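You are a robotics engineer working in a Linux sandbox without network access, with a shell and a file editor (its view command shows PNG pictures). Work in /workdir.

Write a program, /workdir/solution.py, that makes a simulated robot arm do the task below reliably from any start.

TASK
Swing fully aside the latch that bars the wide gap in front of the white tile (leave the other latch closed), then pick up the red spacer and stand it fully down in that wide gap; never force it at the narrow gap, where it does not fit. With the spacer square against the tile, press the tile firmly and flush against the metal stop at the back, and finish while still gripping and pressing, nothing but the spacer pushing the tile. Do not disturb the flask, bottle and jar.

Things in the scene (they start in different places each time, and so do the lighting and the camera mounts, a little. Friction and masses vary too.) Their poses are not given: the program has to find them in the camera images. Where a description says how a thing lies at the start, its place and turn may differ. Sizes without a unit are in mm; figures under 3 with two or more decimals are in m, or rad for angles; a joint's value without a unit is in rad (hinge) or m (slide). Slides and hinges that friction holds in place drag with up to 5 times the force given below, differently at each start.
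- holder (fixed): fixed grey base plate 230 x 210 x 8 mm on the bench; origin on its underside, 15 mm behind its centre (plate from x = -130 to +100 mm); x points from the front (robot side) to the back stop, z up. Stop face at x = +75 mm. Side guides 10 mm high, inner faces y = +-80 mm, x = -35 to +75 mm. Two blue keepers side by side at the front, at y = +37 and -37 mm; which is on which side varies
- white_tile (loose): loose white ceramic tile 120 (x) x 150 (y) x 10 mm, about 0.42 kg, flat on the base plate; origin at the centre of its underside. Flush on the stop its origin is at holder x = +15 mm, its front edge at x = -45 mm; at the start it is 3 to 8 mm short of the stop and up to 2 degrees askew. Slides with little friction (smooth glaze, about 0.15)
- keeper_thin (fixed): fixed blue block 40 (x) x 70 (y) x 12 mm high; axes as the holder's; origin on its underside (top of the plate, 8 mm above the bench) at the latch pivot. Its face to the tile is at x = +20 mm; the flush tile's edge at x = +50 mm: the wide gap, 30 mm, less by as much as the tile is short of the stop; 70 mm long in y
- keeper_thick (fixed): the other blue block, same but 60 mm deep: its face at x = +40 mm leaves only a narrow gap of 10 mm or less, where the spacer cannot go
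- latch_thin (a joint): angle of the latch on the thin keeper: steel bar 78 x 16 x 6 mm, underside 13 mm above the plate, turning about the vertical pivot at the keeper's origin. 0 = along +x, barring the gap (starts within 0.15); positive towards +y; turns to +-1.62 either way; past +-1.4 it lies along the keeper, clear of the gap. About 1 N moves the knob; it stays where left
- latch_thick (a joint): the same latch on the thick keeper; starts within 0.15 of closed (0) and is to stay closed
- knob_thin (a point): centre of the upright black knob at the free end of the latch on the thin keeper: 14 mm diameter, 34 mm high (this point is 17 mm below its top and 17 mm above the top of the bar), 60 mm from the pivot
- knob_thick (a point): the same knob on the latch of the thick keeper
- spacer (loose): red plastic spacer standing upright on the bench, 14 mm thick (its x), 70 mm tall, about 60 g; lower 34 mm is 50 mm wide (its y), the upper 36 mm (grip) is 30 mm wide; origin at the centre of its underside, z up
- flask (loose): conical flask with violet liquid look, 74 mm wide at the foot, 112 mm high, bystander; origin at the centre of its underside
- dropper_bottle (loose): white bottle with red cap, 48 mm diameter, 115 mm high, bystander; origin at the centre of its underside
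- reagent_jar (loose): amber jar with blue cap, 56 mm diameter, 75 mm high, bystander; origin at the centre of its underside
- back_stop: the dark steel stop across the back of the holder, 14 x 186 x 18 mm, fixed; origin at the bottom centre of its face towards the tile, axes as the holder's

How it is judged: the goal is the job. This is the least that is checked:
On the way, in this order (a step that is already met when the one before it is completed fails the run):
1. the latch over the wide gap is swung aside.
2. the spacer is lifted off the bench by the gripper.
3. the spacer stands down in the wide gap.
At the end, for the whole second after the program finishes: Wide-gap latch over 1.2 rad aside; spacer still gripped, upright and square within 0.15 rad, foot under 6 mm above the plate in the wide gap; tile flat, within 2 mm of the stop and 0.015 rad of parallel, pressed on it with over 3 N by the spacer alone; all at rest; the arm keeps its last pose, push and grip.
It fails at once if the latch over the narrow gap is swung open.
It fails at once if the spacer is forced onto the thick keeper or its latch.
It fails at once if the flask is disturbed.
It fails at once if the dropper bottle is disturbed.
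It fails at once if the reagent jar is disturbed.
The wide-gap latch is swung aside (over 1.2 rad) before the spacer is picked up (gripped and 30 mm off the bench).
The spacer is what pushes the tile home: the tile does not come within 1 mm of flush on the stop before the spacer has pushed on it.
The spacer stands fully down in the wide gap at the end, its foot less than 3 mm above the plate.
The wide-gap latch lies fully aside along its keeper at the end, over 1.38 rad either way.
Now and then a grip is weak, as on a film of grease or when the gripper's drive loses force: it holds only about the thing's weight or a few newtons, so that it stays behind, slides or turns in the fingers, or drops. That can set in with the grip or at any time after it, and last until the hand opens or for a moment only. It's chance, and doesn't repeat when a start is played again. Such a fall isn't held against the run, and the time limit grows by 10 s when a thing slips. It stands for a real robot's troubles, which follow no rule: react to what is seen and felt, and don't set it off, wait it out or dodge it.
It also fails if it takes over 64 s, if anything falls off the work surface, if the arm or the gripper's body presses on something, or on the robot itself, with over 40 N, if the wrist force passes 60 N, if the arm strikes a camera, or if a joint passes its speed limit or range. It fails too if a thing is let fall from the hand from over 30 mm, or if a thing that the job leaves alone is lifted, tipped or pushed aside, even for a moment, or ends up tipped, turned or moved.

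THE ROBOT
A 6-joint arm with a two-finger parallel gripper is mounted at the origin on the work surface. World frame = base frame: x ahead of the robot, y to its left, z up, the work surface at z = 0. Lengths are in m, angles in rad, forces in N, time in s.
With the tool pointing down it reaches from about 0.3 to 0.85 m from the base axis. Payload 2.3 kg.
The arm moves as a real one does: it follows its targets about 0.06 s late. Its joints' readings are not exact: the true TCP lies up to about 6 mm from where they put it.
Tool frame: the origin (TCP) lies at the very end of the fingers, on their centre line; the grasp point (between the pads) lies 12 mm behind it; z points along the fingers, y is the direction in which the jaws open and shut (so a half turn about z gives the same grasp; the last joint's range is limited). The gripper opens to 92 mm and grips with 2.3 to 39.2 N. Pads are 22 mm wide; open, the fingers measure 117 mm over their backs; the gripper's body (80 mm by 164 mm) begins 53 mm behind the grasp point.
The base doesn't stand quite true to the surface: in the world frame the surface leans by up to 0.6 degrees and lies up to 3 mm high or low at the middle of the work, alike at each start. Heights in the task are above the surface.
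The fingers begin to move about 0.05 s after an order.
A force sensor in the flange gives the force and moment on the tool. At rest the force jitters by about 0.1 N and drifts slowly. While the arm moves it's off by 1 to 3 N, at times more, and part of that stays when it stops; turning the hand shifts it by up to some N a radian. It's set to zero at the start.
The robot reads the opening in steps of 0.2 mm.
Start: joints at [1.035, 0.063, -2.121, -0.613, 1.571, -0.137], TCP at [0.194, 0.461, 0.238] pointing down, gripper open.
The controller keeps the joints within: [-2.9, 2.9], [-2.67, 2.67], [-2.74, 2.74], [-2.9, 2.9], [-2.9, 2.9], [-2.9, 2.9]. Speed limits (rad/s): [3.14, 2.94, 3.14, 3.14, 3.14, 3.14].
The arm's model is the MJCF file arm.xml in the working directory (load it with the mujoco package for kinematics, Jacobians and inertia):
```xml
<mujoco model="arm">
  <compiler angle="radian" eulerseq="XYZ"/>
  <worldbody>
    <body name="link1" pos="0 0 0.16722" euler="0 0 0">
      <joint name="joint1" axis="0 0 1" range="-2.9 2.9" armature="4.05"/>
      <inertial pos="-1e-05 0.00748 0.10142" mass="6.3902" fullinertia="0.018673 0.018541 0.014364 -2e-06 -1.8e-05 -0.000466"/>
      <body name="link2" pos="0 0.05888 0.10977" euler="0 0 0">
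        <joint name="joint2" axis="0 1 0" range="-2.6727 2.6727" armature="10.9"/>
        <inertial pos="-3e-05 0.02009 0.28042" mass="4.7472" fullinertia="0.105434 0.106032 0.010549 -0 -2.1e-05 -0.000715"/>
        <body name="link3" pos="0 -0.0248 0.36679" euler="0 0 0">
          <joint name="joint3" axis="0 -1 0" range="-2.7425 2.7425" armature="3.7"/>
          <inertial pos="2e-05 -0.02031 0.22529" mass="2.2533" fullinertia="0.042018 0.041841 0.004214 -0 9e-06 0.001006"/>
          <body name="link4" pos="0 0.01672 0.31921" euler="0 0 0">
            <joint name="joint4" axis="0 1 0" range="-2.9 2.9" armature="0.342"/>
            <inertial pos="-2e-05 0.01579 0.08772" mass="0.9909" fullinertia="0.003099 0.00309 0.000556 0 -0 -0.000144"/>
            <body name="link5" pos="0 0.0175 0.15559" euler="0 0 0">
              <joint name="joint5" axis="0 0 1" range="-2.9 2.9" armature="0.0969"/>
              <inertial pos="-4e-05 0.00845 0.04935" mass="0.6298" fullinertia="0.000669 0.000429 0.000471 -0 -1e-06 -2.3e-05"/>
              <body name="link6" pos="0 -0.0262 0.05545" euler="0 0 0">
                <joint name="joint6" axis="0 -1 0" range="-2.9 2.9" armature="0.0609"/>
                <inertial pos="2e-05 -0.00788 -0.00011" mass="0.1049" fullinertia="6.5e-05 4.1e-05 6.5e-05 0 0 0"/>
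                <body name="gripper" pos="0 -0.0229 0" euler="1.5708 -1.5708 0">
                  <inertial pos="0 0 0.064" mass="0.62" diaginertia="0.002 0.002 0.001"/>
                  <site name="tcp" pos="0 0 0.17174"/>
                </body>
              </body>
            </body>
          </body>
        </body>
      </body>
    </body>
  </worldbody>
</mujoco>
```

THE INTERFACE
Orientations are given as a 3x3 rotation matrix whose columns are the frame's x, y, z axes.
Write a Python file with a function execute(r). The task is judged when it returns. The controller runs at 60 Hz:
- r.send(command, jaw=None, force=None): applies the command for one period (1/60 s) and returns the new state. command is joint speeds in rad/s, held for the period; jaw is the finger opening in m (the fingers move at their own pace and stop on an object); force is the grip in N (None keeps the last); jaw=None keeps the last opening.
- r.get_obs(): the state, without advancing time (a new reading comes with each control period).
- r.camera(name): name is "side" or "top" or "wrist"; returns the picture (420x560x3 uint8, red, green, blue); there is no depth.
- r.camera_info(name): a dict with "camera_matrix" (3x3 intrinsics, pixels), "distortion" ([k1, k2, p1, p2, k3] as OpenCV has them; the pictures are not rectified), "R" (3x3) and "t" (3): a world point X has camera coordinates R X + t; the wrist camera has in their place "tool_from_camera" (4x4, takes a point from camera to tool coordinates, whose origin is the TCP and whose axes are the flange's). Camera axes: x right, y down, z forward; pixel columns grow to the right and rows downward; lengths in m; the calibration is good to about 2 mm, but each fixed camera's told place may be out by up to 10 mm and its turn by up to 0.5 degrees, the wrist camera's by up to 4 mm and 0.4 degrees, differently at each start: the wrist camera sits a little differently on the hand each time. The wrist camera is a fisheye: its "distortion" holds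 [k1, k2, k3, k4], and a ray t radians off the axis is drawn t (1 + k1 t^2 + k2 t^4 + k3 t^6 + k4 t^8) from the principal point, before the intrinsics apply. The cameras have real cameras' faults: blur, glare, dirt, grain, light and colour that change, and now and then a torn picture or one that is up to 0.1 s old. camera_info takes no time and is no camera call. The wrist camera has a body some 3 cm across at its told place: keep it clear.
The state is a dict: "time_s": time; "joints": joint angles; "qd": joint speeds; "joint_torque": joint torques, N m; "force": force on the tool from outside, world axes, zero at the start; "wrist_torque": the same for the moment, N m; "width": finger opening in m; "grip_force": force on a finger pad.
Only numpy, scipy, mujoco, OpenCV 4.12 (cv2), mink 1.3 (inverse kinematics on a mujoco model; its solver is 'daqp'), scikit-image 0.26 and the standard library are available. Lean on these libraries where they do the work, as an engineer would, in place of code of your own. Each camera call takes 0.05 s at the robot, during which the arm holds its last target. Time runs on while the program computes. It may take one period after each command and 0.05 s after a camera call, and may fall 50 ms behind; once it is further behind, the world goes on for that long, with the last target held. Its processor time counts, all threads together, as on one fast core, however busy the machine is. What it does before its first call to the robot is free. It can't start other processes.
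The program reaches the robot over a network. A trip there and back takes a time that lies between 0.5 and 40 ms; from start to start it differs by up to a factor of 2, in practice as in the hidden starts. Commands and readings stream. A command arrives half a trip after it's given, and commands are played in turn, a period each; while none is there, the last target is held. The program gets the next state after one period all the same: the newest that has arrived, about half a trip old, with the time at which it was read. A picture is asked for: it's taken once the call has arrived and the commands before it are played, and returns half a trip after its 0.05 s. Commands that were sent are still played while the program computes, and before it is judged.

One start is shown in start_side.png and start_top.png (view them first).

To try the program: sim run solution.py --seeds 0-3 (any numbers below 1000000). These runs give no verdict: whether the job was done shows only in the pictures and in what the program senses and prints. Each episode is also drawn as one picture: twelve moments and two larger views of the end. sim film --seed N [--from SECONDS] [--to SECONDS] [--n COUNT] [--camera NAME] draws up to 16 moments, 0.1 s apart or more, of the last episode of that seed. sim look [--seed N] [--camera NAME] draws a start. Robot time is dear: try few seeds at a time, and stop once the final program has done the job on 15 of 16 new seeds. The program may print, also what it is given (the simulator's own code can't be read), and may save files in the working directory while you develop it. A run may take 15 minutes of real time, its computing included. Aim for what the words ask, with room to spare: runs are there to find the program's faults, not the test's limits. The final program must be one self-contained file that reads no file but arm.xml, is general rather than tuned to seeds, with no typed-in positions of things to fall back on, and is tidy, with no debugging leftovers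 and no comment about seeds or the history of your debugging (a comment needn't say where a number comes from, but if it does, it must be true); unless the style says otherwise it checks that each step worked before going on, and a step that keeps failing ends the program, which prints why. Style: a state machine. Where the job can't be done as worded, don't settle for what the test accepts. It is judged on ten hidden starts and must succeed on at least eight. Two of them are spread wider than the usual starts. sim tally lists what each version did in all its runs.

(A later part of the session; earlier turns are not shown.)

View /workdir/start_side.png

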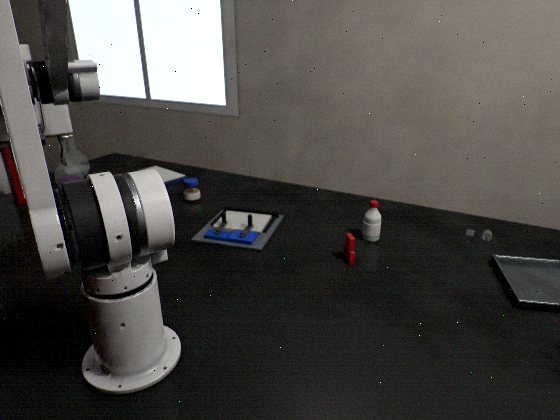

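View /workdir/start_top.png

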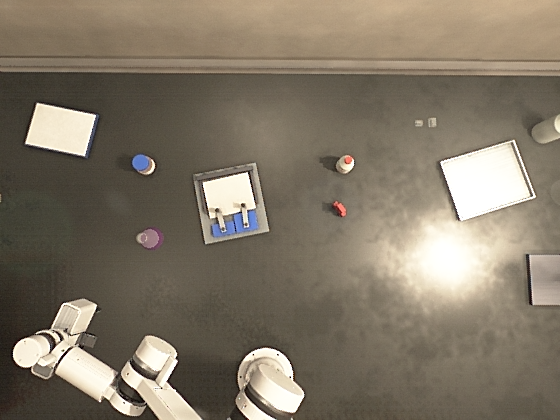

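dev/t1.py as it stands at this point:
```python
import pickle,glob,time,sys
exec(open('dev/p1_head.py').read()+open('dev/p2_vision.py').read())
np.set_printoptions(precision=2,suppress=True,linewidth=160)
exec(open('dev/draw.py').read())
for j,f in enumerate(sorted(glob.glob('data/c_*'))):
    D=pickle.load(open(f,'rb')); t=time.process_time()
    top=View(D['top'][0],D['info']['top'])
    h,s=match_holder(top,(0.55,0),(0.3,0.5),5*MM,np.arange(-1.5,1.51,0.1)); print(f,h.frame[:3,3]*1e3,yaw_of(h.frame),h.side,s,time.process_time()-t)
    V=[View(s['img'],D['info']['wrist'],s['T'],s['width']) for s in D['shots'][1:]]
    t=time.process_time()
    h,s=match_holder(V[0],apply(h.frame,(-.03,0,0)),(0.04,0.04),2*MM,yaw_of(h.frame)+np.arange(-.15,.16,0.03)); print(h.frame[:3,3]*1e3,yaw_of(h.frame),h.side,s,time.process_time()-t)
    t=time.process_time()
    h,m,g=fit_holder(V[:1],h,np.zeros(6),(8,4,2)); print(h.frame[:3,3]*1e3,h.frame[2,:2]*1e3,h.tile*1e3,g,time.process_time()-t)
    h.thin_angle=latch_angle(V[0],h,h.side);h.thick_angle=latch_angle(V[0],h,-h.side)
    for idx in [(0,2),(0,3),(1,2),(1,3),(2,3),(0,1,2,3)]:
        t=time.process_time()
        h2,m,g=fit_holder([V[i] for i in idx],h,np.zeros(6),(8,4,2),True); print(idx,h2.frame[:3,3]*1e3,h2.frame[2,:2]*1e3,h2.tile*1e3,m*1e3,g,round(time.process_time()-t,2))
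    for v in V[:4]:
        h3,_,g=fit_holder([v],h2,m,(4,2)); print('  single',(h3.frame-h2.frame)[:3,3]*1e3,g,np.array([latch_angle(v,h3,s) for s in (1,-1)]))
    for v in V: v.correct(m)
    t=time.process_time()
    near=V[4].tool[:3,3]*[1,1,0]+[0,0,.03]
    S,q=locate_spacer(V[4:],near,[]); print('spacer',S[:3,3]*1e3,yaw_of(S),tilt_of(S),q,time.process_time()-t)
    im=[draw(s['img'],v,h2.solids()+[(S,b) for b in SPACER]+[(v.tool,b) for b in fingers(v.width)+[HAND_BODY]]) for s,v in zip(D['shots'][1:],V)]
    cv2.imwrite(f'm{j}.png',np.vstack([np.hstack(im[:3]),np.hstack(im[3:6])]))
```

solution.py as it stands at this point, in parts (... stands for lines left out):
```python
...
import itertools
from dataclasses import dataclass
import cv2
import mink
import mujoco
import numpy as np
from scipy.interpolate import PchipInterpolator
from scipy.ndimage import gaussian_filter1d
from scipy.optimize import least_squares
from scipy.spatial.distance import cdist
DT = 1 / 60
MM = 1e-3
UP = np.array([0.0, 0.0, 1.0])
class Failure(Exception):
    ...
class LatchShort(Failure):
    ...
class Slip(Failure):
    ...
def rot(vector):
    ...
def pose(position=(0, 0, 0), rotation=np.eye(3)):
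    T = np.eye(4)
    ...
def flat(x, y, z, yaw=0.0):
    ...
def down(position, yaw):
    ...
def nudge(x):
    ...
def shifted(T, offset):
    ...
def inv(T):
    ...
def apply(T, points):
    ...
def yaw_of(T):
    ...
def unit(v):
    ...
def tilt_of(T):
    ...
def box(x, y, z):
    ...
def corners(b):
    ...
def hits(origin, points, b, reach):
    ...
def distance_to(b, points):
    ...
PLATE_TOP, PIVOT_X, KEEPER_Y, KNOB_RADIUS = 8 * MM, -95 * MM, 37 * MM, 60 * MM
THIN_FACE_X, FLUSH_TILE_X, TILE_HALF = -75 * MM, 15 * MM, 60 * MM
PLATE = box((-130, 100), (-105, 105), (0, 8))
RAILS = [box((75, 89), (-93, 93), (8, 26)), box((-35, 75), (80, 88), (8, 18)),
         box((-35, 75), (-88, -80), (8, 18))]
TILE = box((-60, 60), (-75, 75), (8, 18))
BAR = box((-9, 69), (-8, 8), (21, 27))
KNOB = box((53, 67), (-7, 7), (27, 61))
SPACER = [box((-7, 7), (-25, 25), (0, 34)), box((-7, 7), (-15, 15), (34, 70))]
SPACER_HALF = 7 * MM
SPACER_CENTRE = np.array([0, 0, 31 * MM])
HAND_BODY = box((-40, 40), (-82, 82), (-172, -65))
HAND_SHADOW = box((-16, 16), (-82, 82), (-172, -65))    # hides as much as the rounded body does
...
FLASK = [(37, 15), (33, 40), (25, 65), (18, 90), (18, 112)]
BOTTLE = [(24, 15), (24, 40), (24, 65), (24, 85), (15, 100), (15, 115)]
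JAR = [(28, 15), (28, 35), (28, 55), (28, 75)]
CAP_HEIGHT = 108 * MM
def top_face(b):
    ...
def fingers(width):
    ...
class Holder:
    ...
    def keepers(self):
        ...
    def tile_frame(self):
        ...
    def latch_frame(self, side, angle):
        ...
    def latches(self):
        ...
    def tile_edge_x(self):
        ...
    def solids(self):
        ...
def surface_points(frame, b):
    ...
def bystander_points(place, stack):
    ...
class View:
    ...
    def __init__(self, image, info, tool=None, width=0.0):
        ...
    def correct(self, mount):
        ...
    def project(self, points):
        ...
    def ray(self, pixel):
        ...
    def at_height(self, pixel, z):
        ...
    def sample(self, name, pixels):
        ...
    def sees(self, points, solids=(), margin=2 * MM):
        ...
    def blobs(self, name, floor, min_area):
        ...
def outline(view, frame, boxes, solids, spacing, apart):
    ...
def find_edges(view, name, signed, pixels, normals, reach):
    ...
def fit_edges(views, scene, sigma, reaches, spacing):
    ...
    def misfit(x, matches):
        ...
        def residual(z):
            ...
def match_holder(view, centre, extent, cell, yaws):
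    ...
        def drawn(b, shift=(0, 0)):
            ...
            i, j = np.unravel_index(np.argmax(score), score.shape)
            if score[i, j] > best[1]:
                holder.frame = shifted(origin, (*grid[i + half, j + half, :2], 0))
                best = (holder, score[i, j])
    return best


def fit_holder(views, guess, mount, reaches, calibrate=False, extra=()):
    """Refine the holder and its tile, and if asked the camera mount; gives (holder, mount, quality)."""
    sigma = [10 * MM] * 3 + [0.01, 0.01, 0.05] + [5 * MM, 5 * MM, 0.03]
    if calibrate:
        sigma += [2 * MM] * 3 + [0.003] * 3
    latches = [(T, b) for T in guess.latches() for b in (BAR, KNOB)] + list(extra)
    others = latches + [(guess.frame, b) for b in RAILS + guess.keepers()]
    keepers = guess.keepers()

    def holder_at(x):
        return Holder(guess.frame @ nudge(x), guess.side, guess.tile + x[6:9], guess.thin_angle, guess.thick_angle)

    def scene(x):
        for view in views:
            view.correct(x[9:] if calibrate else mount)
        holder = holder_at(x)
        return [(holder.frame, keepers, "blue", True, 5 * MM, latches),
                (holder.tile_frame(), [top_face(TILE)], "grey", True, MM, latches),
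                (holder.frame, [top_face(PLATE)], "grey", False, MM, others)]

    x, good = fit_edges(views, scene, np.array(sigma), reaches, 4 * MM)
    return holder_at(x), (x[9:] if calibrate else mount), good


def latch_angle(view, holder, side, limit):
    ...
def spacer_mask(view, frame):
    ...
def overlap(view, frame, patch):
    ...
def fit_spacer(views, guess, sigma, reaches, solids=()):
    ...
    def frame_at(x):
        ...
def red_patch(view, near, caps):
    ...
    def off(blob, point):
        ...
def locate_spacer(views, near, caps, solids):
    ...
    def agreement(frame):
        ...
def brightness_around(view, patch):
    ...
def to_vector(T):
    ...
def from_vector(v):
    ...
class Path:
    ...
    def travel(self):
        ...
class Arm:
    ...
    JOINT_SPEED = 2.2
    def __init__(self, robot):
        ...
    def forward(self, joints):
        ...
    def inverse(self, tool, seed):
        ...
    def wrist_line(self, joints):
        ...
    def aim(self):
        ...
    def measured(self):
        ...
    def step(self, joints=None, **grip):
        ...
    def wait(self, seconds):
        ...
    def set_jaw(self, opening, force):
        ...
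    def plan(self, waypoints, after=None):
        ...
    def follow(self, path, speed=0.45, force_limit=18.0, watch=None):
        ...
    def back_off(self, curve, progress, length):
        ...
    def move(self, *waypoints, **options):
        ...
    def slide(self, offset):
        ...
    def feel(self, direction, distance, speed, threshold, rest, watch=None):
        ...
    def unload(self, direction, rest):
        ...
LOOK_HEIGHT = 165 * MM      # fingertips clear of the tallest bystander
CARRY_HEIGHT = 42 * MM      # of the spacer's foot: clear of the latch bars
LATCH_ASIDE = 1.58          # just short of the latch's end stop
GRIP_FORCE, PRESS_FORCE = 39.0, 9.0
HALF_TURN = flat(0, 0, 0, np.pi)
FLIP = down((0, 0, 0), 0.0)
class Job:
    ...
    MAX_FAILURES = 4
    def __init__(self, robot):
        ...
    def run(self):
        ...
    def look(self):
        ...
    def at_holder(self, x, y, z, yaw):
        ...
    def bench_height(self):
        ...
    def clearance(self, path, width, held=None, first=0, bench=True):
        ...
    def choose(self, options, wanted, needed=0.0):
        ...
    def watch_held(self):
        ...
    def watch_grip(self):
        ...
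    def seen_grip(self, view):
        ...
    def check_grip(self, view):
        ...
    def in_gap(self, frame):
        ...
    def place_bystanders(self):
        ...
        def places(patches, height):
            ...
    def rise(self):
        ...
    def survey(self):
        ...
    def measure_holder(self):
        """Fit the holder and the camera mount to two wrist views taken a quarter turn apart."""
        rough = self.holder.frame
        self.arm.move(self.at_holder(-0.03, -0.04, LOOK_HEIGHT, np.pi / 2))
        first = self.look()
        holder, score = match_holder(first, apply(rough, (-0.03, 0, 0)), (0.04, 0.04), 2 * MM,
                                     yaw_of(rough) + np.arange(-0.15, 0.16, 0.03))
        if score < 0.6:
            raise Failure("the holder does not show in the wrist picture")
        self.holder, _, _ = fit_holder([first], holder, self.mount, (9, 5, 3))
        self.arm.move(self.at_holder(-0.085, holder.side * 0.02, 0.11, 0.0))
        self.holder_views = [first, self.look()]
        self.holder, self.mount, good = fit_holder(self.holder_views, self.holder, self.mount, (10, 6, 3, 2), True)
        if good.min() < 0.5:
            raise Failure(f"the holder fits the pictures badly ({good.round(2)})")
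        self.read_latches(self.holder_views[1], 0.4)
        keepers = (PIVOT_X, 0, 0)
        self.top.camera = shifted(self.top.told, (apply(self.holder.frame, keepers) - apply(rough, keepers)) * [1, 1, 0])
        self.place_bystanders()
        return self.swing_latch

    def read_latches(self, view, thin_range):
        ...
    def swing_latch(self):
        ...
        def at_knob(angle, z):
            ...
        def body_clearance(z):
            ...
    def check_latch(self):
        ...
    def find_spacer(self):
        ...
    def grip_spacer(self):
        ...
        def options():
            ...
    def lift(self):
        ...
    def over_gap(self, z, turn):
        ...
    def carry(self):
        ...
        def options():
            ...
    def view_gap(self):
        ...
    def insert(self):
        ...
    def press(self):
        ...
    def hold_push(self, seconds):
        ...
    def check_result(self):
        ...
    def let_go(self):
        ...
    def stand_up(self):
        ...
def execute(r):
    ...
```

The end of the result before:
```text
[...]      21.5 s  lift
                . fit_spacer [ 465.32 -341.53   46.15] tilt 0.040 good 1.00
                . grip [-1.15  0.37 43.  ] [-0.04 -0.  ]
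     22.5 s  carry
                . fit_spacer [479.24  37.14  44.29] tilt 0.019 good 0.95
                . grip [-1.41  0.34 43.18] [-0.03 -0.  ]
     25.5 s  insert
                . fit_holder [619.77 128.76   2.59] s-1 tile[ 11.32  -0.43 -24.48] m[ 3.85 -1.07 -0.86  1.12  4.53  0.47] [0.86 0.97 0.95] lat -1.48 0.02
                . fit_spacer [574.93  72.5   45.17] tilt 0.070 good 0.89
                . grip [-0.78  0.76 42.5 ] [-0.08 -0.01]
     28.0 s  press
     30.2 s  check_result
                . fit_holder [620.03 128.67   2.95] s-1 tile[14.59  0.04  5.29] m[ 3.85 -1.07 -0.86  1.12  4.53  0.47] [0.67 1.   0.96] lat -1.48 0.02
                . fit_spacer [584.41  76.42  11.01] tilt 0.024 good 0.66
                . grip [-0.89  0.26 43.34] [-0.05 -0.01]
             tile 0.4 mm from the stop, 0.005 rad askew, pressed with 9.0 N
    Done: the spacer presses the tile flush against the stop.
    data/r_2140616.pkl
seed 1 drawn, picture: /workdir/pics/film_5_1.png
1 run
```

View /workdir/pics/film_5_1.png

```bash
cd /workdir; cat > dev/show.py <<'E'
import pickle,sys
exec(open('solution.py').read()); exec(open('dev/draw.py').read())
D=pickle.load(open(sys.argv[1],'rb')); cfg=mink.Configuration(mujoco.MjModel.from_xml_path('arm.xml'))
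def fk(q): cfg.update(q); return cfg.get_transform_frame_to_world("tcp","site").as_matrix()
ims=[]
for i,s in enumerate(D['shots']):
    if s['cam']!='wrist': continue
    v=View(s['img'],D['info']['wrist'],fk(s['obs']['joints']),s['obs']['width']).correct(D['mount']); so={}
    for n,j,o in D['calls']:
        if j==i and len(sys.argv)>2: so[n=='fit_holder']=Holder(**o[0]).solids() if n=='fit_holder' else [(o[0],b) for b in SPACER]
    im=draw(s['img'],v,sum(so.values(),[]),2)[160:720,260:960].copy(); cv2.putText(im,f"{i} t={s['obs']['time_s']:.1f}",(5,25),0,.8,(0,255,255),2); ims.append(cv2.resize(im,(500,400),interpolation=cv2.INTER_AREA))
while len(ims)%4: ims.append(ims[0]*0)
cv2.imwrite('m.png',np.vstack([np.hstack(ims[i:i+4]) for i in range(0,len(ims),4)]))
E
cat > dev/log.py <<'E'
import pickle,sys
exec(open('solution.py').read()); np.set_printoptions(precision=1,suppress=True)
D=pickle.load(open(sys.argv[1],'rb')); cfg=mink.Configuration(mujoco.MjModel.from_xml_path('arm.xml'))
def fk(q): cfg.update(q); return cfg.get_transform_frame_to_world("tcp","site").as_matrix()
a,b,k=float(sys.argv[2]),float(sys.argv[3]),int(sys.argv[4])
for l in D['log'][::k]:
    if a<=l['time_s']<=b: print(f"{l['time_s']:.2f}",fk(l['joints'])[:3,3]*1e3,l['force'],l['wrist_torque']*100,f"w {l['width']*1e3:.1f} g {l['grip_force']:.1f}")
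E
python dev/show.py data/r_2140616.pkl; python dev/log.py data/r_2140616.pkl 5 8.6 8;echo; python dev/log.py data/r_2140616.pkl 20.4 21.5 4; echo; python dev/log.py data/r_2140616.pkl 26 32 4
```

View /workdir/m.png

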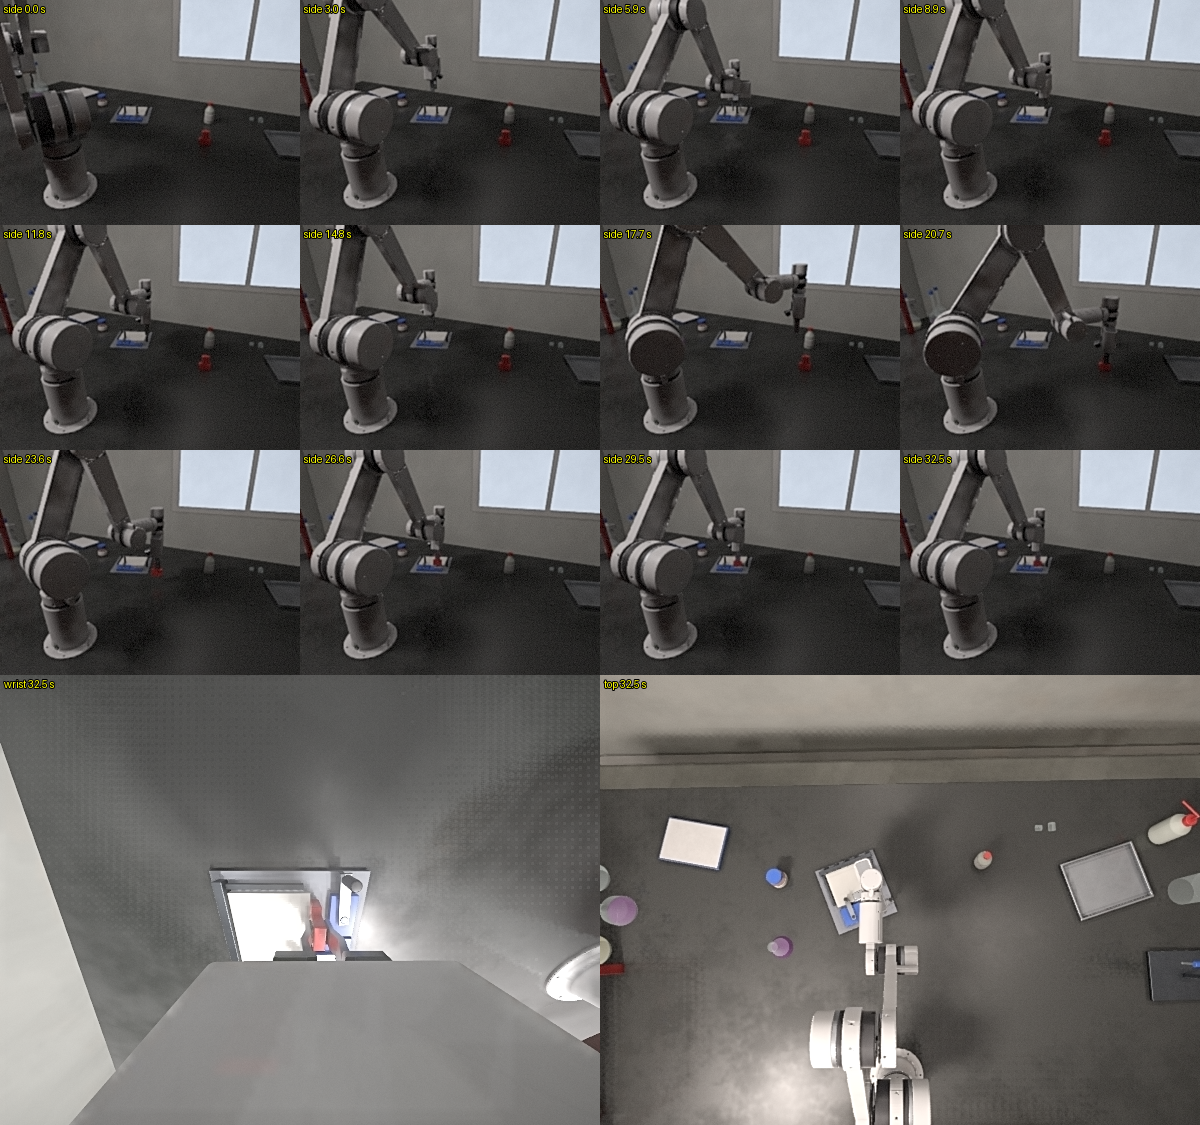

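```text
5.00 [590.4  84.8  87.5] [-3.4 -1.2  0.7] [-0.8 -1.6  0.2] w 36.0 g 0.0
5.13 [598.7  86.5  83. ] [-1.9 -0.3  0.3] [-0.2 -2.9  0.1] w 36.0 g 0.0
5.27 [599.8  87.1  83.1] [-2.8 -0.1  0.1] [-1.5  1.4  1. ] w 36.0 g 0.0
5.40 [600.8  87.3  80.5] [-2.8 -1.2  0.7] [-1.7 -0.4 -0.3] w 36.0 g 0.0
5.53 [599.8  87.3  66.1] [-1.8 -0.5  0.9] [-0.6 -0.1  0.3] w 36.0 g 0.0
5.67 [598.3  87.2  50.7] [-2.3 -1.  -0.1] [-1.4 -1.  -0.3] w 36.0 g 0.0
5.80 [597.8  87.2  42.8] [-2.3 -0.7 -0.1] [-0.8 -0.5 -0.3] w 36.0 g 0.0
5.93 [598.3  87.3  43.5] [-2.6 -0.4 -0.1] [-1.3  0.   0. ] w 31.6 g 0.0
6.07 [599.1  87.3  45.3] [-2.4 -0.6  0.1] [-1.3  0.2 -0.4] w 18.7 g 0.0
6.20 [599.3  87.3  45.5] [-2.8 -0.2  0. ] [-0.7  1.4  0.4] w 17.1 g 0.0
6.33 [599.6  87.3  45.8] [-3.2 -0.2 -0.5] [-0.7  1.6  0.2] w 17.0 g 0.0
6.47 [600.9  85.9  46.4] [-6.9  1.6 -0.9] [31.1 77.7  1.1] w 17.0 g 1.5
6.60 [602.7  80.8  46.3] [-6.7  2.4  0.8] [42.6 66.5  1.8] w 17.1 g 1.6
6.73 [604.7  72.3  46.4] [-7.1  1.5  1.9] [53.7 57.3  0.4] w 17.1 g 1.6
6.87 [605.9  61.3  46.3] [-5.8  4.6  1.5] [62.7 50.2  0.5] w 17.1 g 1.6
7.00 [604.7  49.   46.2] [-5.6  4.4  1. ] [69.9 10.7 -1.5] w 17.1 g 1.8
7.13 [600.6  36.4  46.5] [-0.7  5.5 -2.2] [ 40.7 -92.3  -8.4] w 17.1 g 2.3
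7.27 [594.   25.2  46.7] [ 0.2  2.1 -2.9] [ 20.5 -98.8  -9.1] w 17.1 g 2.3
7.40 [586.   16.5  46.9] [ 0.1  2.2 -2.2] [  -1.3 -102.3   -9.6] w 17.1 g 2.3
7.53 [578.3  10.6  47.1] [-0.1  2.  -2.3] [ -19.5 -100.7  -10.7] w 17.1 g 2.2
7.67 [572.2   7.1  47.2] [-0.3  0.8 -1.1] [-31.8 -96.  -12.1] w 17.1 g 2.2
7.80 [568.7   5.6  47.2] [-0.9  1.8  0.3] [-37.2 -90.6 -12.5] w 17.1 g 2.1
7.93 [568.    5.4  47.2] [-0.5  2.2 -0.6] [-33.6 -84.3 -12. ] w 17.1 g 2.0
8.07 [567.7   5.5  46.9] [-5.7  4.4 -0.3] [-0.4  3.6 -9.2] w 23.2 g 0.0
8.20 [566.9   5.6  46.4] [-5.2  4.3 -0. ] [-1.4  3.  -9.2] w 29.5 g 0.0
8.33 [566.6   5.6  46.2] [-5.4  3.9  0.3] [-0.1  1.8 -8.5] w 30.0 g 0.0
8.47 [565.3   5.5  45.9] [-5.5  3.9 -0.6] [-1.8  3.3 -9.4] w 30.0 g 0.0
8.60 [564.7   5.4  54.8] [-6.5  5.1 -1.3] [-0.4  3.3 -9.8] w 30.0 g 0.0

20.43 [ 466.5 -343.5   85. ] [-4.6  4.8 -0.5] [-1.2  3.2 -9.4] w 36.0 g 0.0
20.49 [ 465.9 -342.9   76. ] [-5.6  4.  -0.2] [-0.9  2.1 -9.2] w 36.0 g 0.0
20.56 [ 465.4 -342.5   67. ] [-6.   3.5  0.1] [-2.   2.9 -8.8] w 36.0 g 0.0
20.62 [ 465.2 -342.2   58.9] [-6.4  2.4 -0. ] [-2.1  3.3 -9.6] w 36.0 g 0.0
20.69 [ 465.  -342.1   52.1] [-6.1  3.6  0.7] [-2.2  3.2 -9.7] w 36.0 g 0.0
20.76 [ 464.8 -341.8   47.1] [-6.   3.5 -0.1] [ -2.3   2.8 -10. ] w 36.0 g 0.0
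20.82 [ 464.9 -341.6   44.5] [-5.9  3.8  0.2] [-1.3  3.  -9. ] w 36.0 g 0.0
20.89 [ 465.1 -341.7   44.3] [-6.   3.4 -0.1] [-0.4  2.3 -8.5] w 35.5 g 0.0
20.96 [ 465.5 -341.9   45.5] [-5.9  4.1 -0.3] [-1.3  1.2 -9.3] w 29.8 g 0.0
21.02 [ 465.9 -342.2   46.7] [-5.6  4.   0.1] [-1.2  2.6 -8.8] w 21.8 g 0.0
21.09 [ 466.1 -342.3   47.2] [-4.9  3.9 -0.6] [ 1.5 -8.  -9.4] w 13.8 g 39.3
21.16 [ 466.1 -342.3   47.3] [-5.8  3.6 -0.7] [-0.7  3.6 -9.3] w 13.8 g 38.9
21.23 [ 466.2 -342.4   47.4] [-5.8  3.6 -1. ] [-1.5  2.4 -9.4] w 13.8 g 38.9
21.29 [ 466.4 -342.5   47.5] [-5.6  4.  -0.5] [-0.5  2.9 -8.9] w 13.8 g 38.9
21.36 [ 466.4 -342.6   47.6] [-5.8  4.  -0.8] [-1.1  2.7 -8.8] w 13.8 g 38.9
21.43 [ 466.5 -342.6   47.6] [-5.7  3.9 -0.4] [-1.1  2.6 -8.8] w 13.8 g 38.9

26.03 [575.9  72.3  87.3] [-5.7  3.4  0.1] [-0.5  3.  -9.1] w 13.8 g 38.9
26.10 [576.   72.5  85.5] [-5.2  3.9 -0. ] [-1.1  3.3 -9.2] w 13.8 g 38.9
26.17 [576.1  71.9  81.9] [-5.5  4.2 -0.1] [-3.6  2.6 -9.3] w 13.8 g 38.9
26.23 [575.7  70.8  77.1] [-4.9  3.2 -0.5] [-5.   1.9 -8.4] w 13.8 g 38.9
26.30 [575.2  69.7  72.3] [-5.4  3.3 -0.4] [-6.3  2.3 -8.1] w 13.8 g 38.9
26.37 [574.8  68.8  68.9] [-6.   3.8 -0.6] [-7.2  1.2 -8.6] w 13.8 g 38.9
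26.43 [574.7  68.4  67.4] [-5.8  2.9 -0.7] [-7.9  2.3 -8.5] w 13.8 g 38.9
26.50 [575.1  68.4  67.7] [-5.9  3.7 -0.9] [-5.4  1.9 -8.9] w 13.8 g 38.9
26.57 [576.1  68.4  68.4] [-5.8  3.8 -0.5] [-5.2  2.1 -9.6] w 13.8 g 38.9
26.63 [576.9  68.4  67.7] [-6.   3.6  0.3] [-4.5  1.9 -9.8] w 13.8 g 38.9
26.70 [576.9  68.3  65.1] [-6.4  3.6  0.1] [ -6.8   2.3 -10.1] w 13.8 g 38.9
26.77 [576.6  68.4  61.6] [-5.8  3.2  0.8] [-7.4  1.9 -8.4] w 13.8 g 38.9
26.83 [576.2  68.4  58.5] [-6.2  3.9  0. ] [-6.8  2.4 -8.8] w 13.8 g 38.9
26.90 [575.9  68.4  56.7] [-5.8  4.   0.2] [-6.3  2.4 -8.6] w 13.8 g 38.9
26.97 [576.   68.4  56.6] [-5.8  3.6 -0.2] [-6.   1.1 -8.3] w 13.8 g 38.9
27.03 [576.2  68.4  57. ] [-5.8  4.  -0.1] [-6.3  2.3 -8.4] w 13.8 g 38.9
27.10 [576.4  68.5  57.5] [-5.7  3.3 -0.3] [-6.9  2.7 -8.8] w 13.8 g 38.9
27.17 [576.6  68.6  57.9] [-5.7  3.3 -0.3] [-5.3  2.6 -7.9] w 13.8 g 38.9
27.23 [576.8  68.7  58.1] [-5.6  3.2 -0.3] [-5.4  1.4 -8.3] w 13.8 g 38.9
27.30 [576.9  68.7  57.8] [-5.8  3.5 -0.5] [-5.4  2.1 -9.3] w 13.8 g 38.9
27.37 [576.8  68.7  57. ] [-6.   3.5 -0.2] [-5.9  2.6 -8.4] w 13.8 g 38.9
27.43 [576.7  68.8  56.1] [-6.   3.7 -0.4] [-5.6  2.9 -8.5] w 13.8 g 38.9
27.50 [576.6  68.8  55.3] [-6.1  3.4 -0.2] [-5.2  2.3 -8.8] w 13.8 g 38.9
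27.57 [576.6  68.8  54.6] [-6.1  3.5 -0.2] [-6.1  2.5 -8.7] w 13.8 g 38.9
27.63 [576.7  68.8  54.2] [-6.6  3.9  3.9] [-0.7 21.9 -9.2] w 13.8 g 38.9
27.70 [577.   68.8  54.2] [-6.9  3.8  6.4] [-1.4 31.2 -9.2] w 13.8 g 38.9
27.77 [577.   68.8  54.2] [-7.2  3.9  6.6] [-4.7 31.6 -9.3] w 13.8 g 38.9
27.83 [577.   68.8  54.2] [-6.6  3.6  4.7] [-9.2 25.2 -8.5] w 13.8 g 38.9
27.90 [577.   68.8  54.3] [-5.5  3.2  1.7] [-15.1  -3.5  -8.7] w 13.8 g 38.9
27.97 [576.8  68.8  54.3] [-5.4  3.7  1.2] [-9.5 -5.1 -8. ] w 13.8 g 38.9
28.03 [576.6  68.8  54.4] [-5.4  3.6  0.3] [-6.6  0.9 -8.2] w 13.8 g 38.9
28.10 [576.4  68.8  54.4] [-5.3  3.6  0.2] [-6.6  2.1 -8.7] w 13.8 g 38.9
28.17 [576.3  68.8  54.4] [-5.4  3.7  0.2] [-7.   1.1 -9.6] w 13.8 g 38.9
28.23 [576.2  68.8  54.3] [-5.   3.5  0.8] [-5.3 -4.1 -8.9] w 13.8 g 38.9
28.30 [576.2  68.9  54.3] [-5.4  3.1  1.5] [-17.5   5.2  -8.2] w 13.8 g 38.9
28.37 [576.6  69.1  54.4] [-5.4  3.1 -0.3] [-6.3  3.  -8.1] w 13.8 g 38.9
28.43 [577.5  69.4  54.7] [-6.1  2.9 -0.6] [-6.1  2.2 -8.7] w 13.8 g 38.9
28.50 [578.4  69.7  54.9] [-5.5  3.4  0. ] [-5.8  3.  -9.5] w 13.8 g 38.9
28.57 [579.1  69.9  54.8] [-6.   3.1 -0.5] [-5.2  2.1 -9.8] w 13.8 g 38.9
28.63 [579.6  70.1  54.7] [-6.1  3.3 -0.5] [-5.8  2.3 -9.4] w 13.8 g 38.9
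28.70 [580.2  70.3  54.5] [-6.8  2.9 -0.6] [-13.7  20.7  -9. ] w 13.8 g 38.9
28.77 [580.6  70.5  54.4] [-6.3  3.1 -0.2] [-12.3  17.2  -9.8] w 13.8 g 38.9
28.83 [581.2  70.7  54.4] [-6.5  3.3 -0.6] [-13.   15.3  -9.7] w 13.8 g 38.9
28.90 [581.8  70.9  54.5] [-6.4  3.4 -0.6] [-14.4  15.2 -10.1] w 13.8 g 38.9
28.97 [582.5  71.1  54.6] [-6.5  3.1 -0.7] [-12.5  16.3  -9.2] w 13.8 g 38.9
29.03 [583.1  71.3  54.6] [-6.4  3.2  0. ] [-16.3  18.7  -7.1] w 13.8 g 38.9
29.10 [583.6  71.5  54.6] [-6.7  3.4 -0.7] [-14.9  21.4  -5.8] w 13.8 g 39.0
29.17 [584.2  71.8  54.6] [-6.6  3.5 -0.4] [-15.5  20.7  -5.9] w 13.8 g 38.9
29.23 [584.8  72.   54.6] [-6.8  3.  -0.7] [-15.3  21.   -5.8] w 13.8 g 38.9
29.30 [585.3  72.2  54.6] [-8.7  2.9 -0.1] [-18.7  57.8   0.7] w 13.8 g 39.0
29.37 [585.5  72.4  54.3] [-11.    2.3   1.8] [-41.  109.7   1.6] w 13.8 g 39.0
29.43 [585.8  72.4  54.2] [-16.5   1.5   7.9] [-52.8 244.4  12.1] w 13.8 g 39.1
29.50 [585.8  72.4  54.2] [-17.4   1.2   9. ] [-56.8 259.8  12.7] w 13.8 g 39.1
29.57 [585.8  72.4  54.2] [-17.3   1.    9. ] [-56.7 259.7  13.8] w 13.8 g 39.1
29.63 [585.8  72.4  54.2] [-17.1   1.    9. ] [-56.4 259.7  12.8] w 13.8 g 39.1
29.70 [585.8  72.4  54.2] [-17.4   1.2   8.7] [-56.4 259.6  13.3] w 13.8 g 39.1
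29.77 [585.8  72.4  54.2] [-17.4   1.3   8.9] [-56.5 260.7  12.1] w 13.8 g 39.1
29.83 [585.8  72.4  54.2] [-17.5   1.3   8.9] [-56.9 259.9  12.9] w 13.8 g 39.1
29.90 [585.8  72.4  54.2] [-17.3   1.3   8.9] [-56.6 259.6  12.9] w 13.8 g 39.1
29.97 [585.8  72.4  54.2] [-16.5   1.3   9.7] [-55.2 243.1  11.3] w 13.8 g 39.1
30.03 [585.8  72.4  54.2] [-16.    1.4   9.1] [-54.3 228.1  11. ] w 13.8 g 39.1
30.10 [585.7  72.4  54.2] [-15.3   1.5   8.4] [-51.4 209.5   9.2] w 13.8 g 39.0
30.17 [585.7  72.4  54.2] [-14.4   1.5   7.9] [-50.2 196.6   8.5] w 13.8 g 39.0
30.23 [585.7  72.4  54.2] [-14.5   1.8   7.8] [-49.9 194.7   8.3] w 13.8 g 39.0
30.30 [585.7  72.4  54.2] [-14.4   1.6   8. ] [-49.3 194.    8.2] w 13.8 g 39.0
30.37 [585.7  72.5  54.2] [-14.4   1.5   7.9] [-49.8 194.2   8.9] w 13.8 g 39.0
30.43 [585.7  72.4  54.2] [-14.4   1.4   7.8] [-49.4 194.    8.5] w 13.8 g 39.0
30.60 [585.7  72.4  54.2] [-14.3   1.8   7.8] [-49.  194.5   7.5] w 13.8 g 39.0
30.67 [585.7  72.5  54.2] [-14.3   1.6   7.8] [-49.  193.5   8.5] w 13.8 g 39.0
30.73 [585.7  72.4  54.2] [-14.5   1.7   7.9] [-50.1 194.5   8.4] w 13.8 g 39.0
30.80 [585.7  72.4  54.2] [-14.4   1.7   7.9] [-49.1 193.8   8.1] w 13.8 g 39.0
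30.87 [585.7  72.4  54.2] [-14.5   1.5   7.8] [-49.3 193.5   8.7] w 13.8 g 39.0
30.93 [585.7  72.4  54.2] [-14.3   1.7   7.9] [-49.4 194.6   9.2] w 13.8 g 39.0
31.00 [585.7  72.4  54.2] [-14.3   1.7   7.8] [-49.1 194.4   8.2] w 13.8 g 39.0
31.07 [585.7  72.4  54.2] [-14.4   1.8   8. ] [-49.8 193.7   8.4] w 13.8 g 39.0
31.13 [585.7  72.5  54.2] [-14.4   1.8   8. ] [-49.1 194.3   7.7] w 13.8 g 39.0
```

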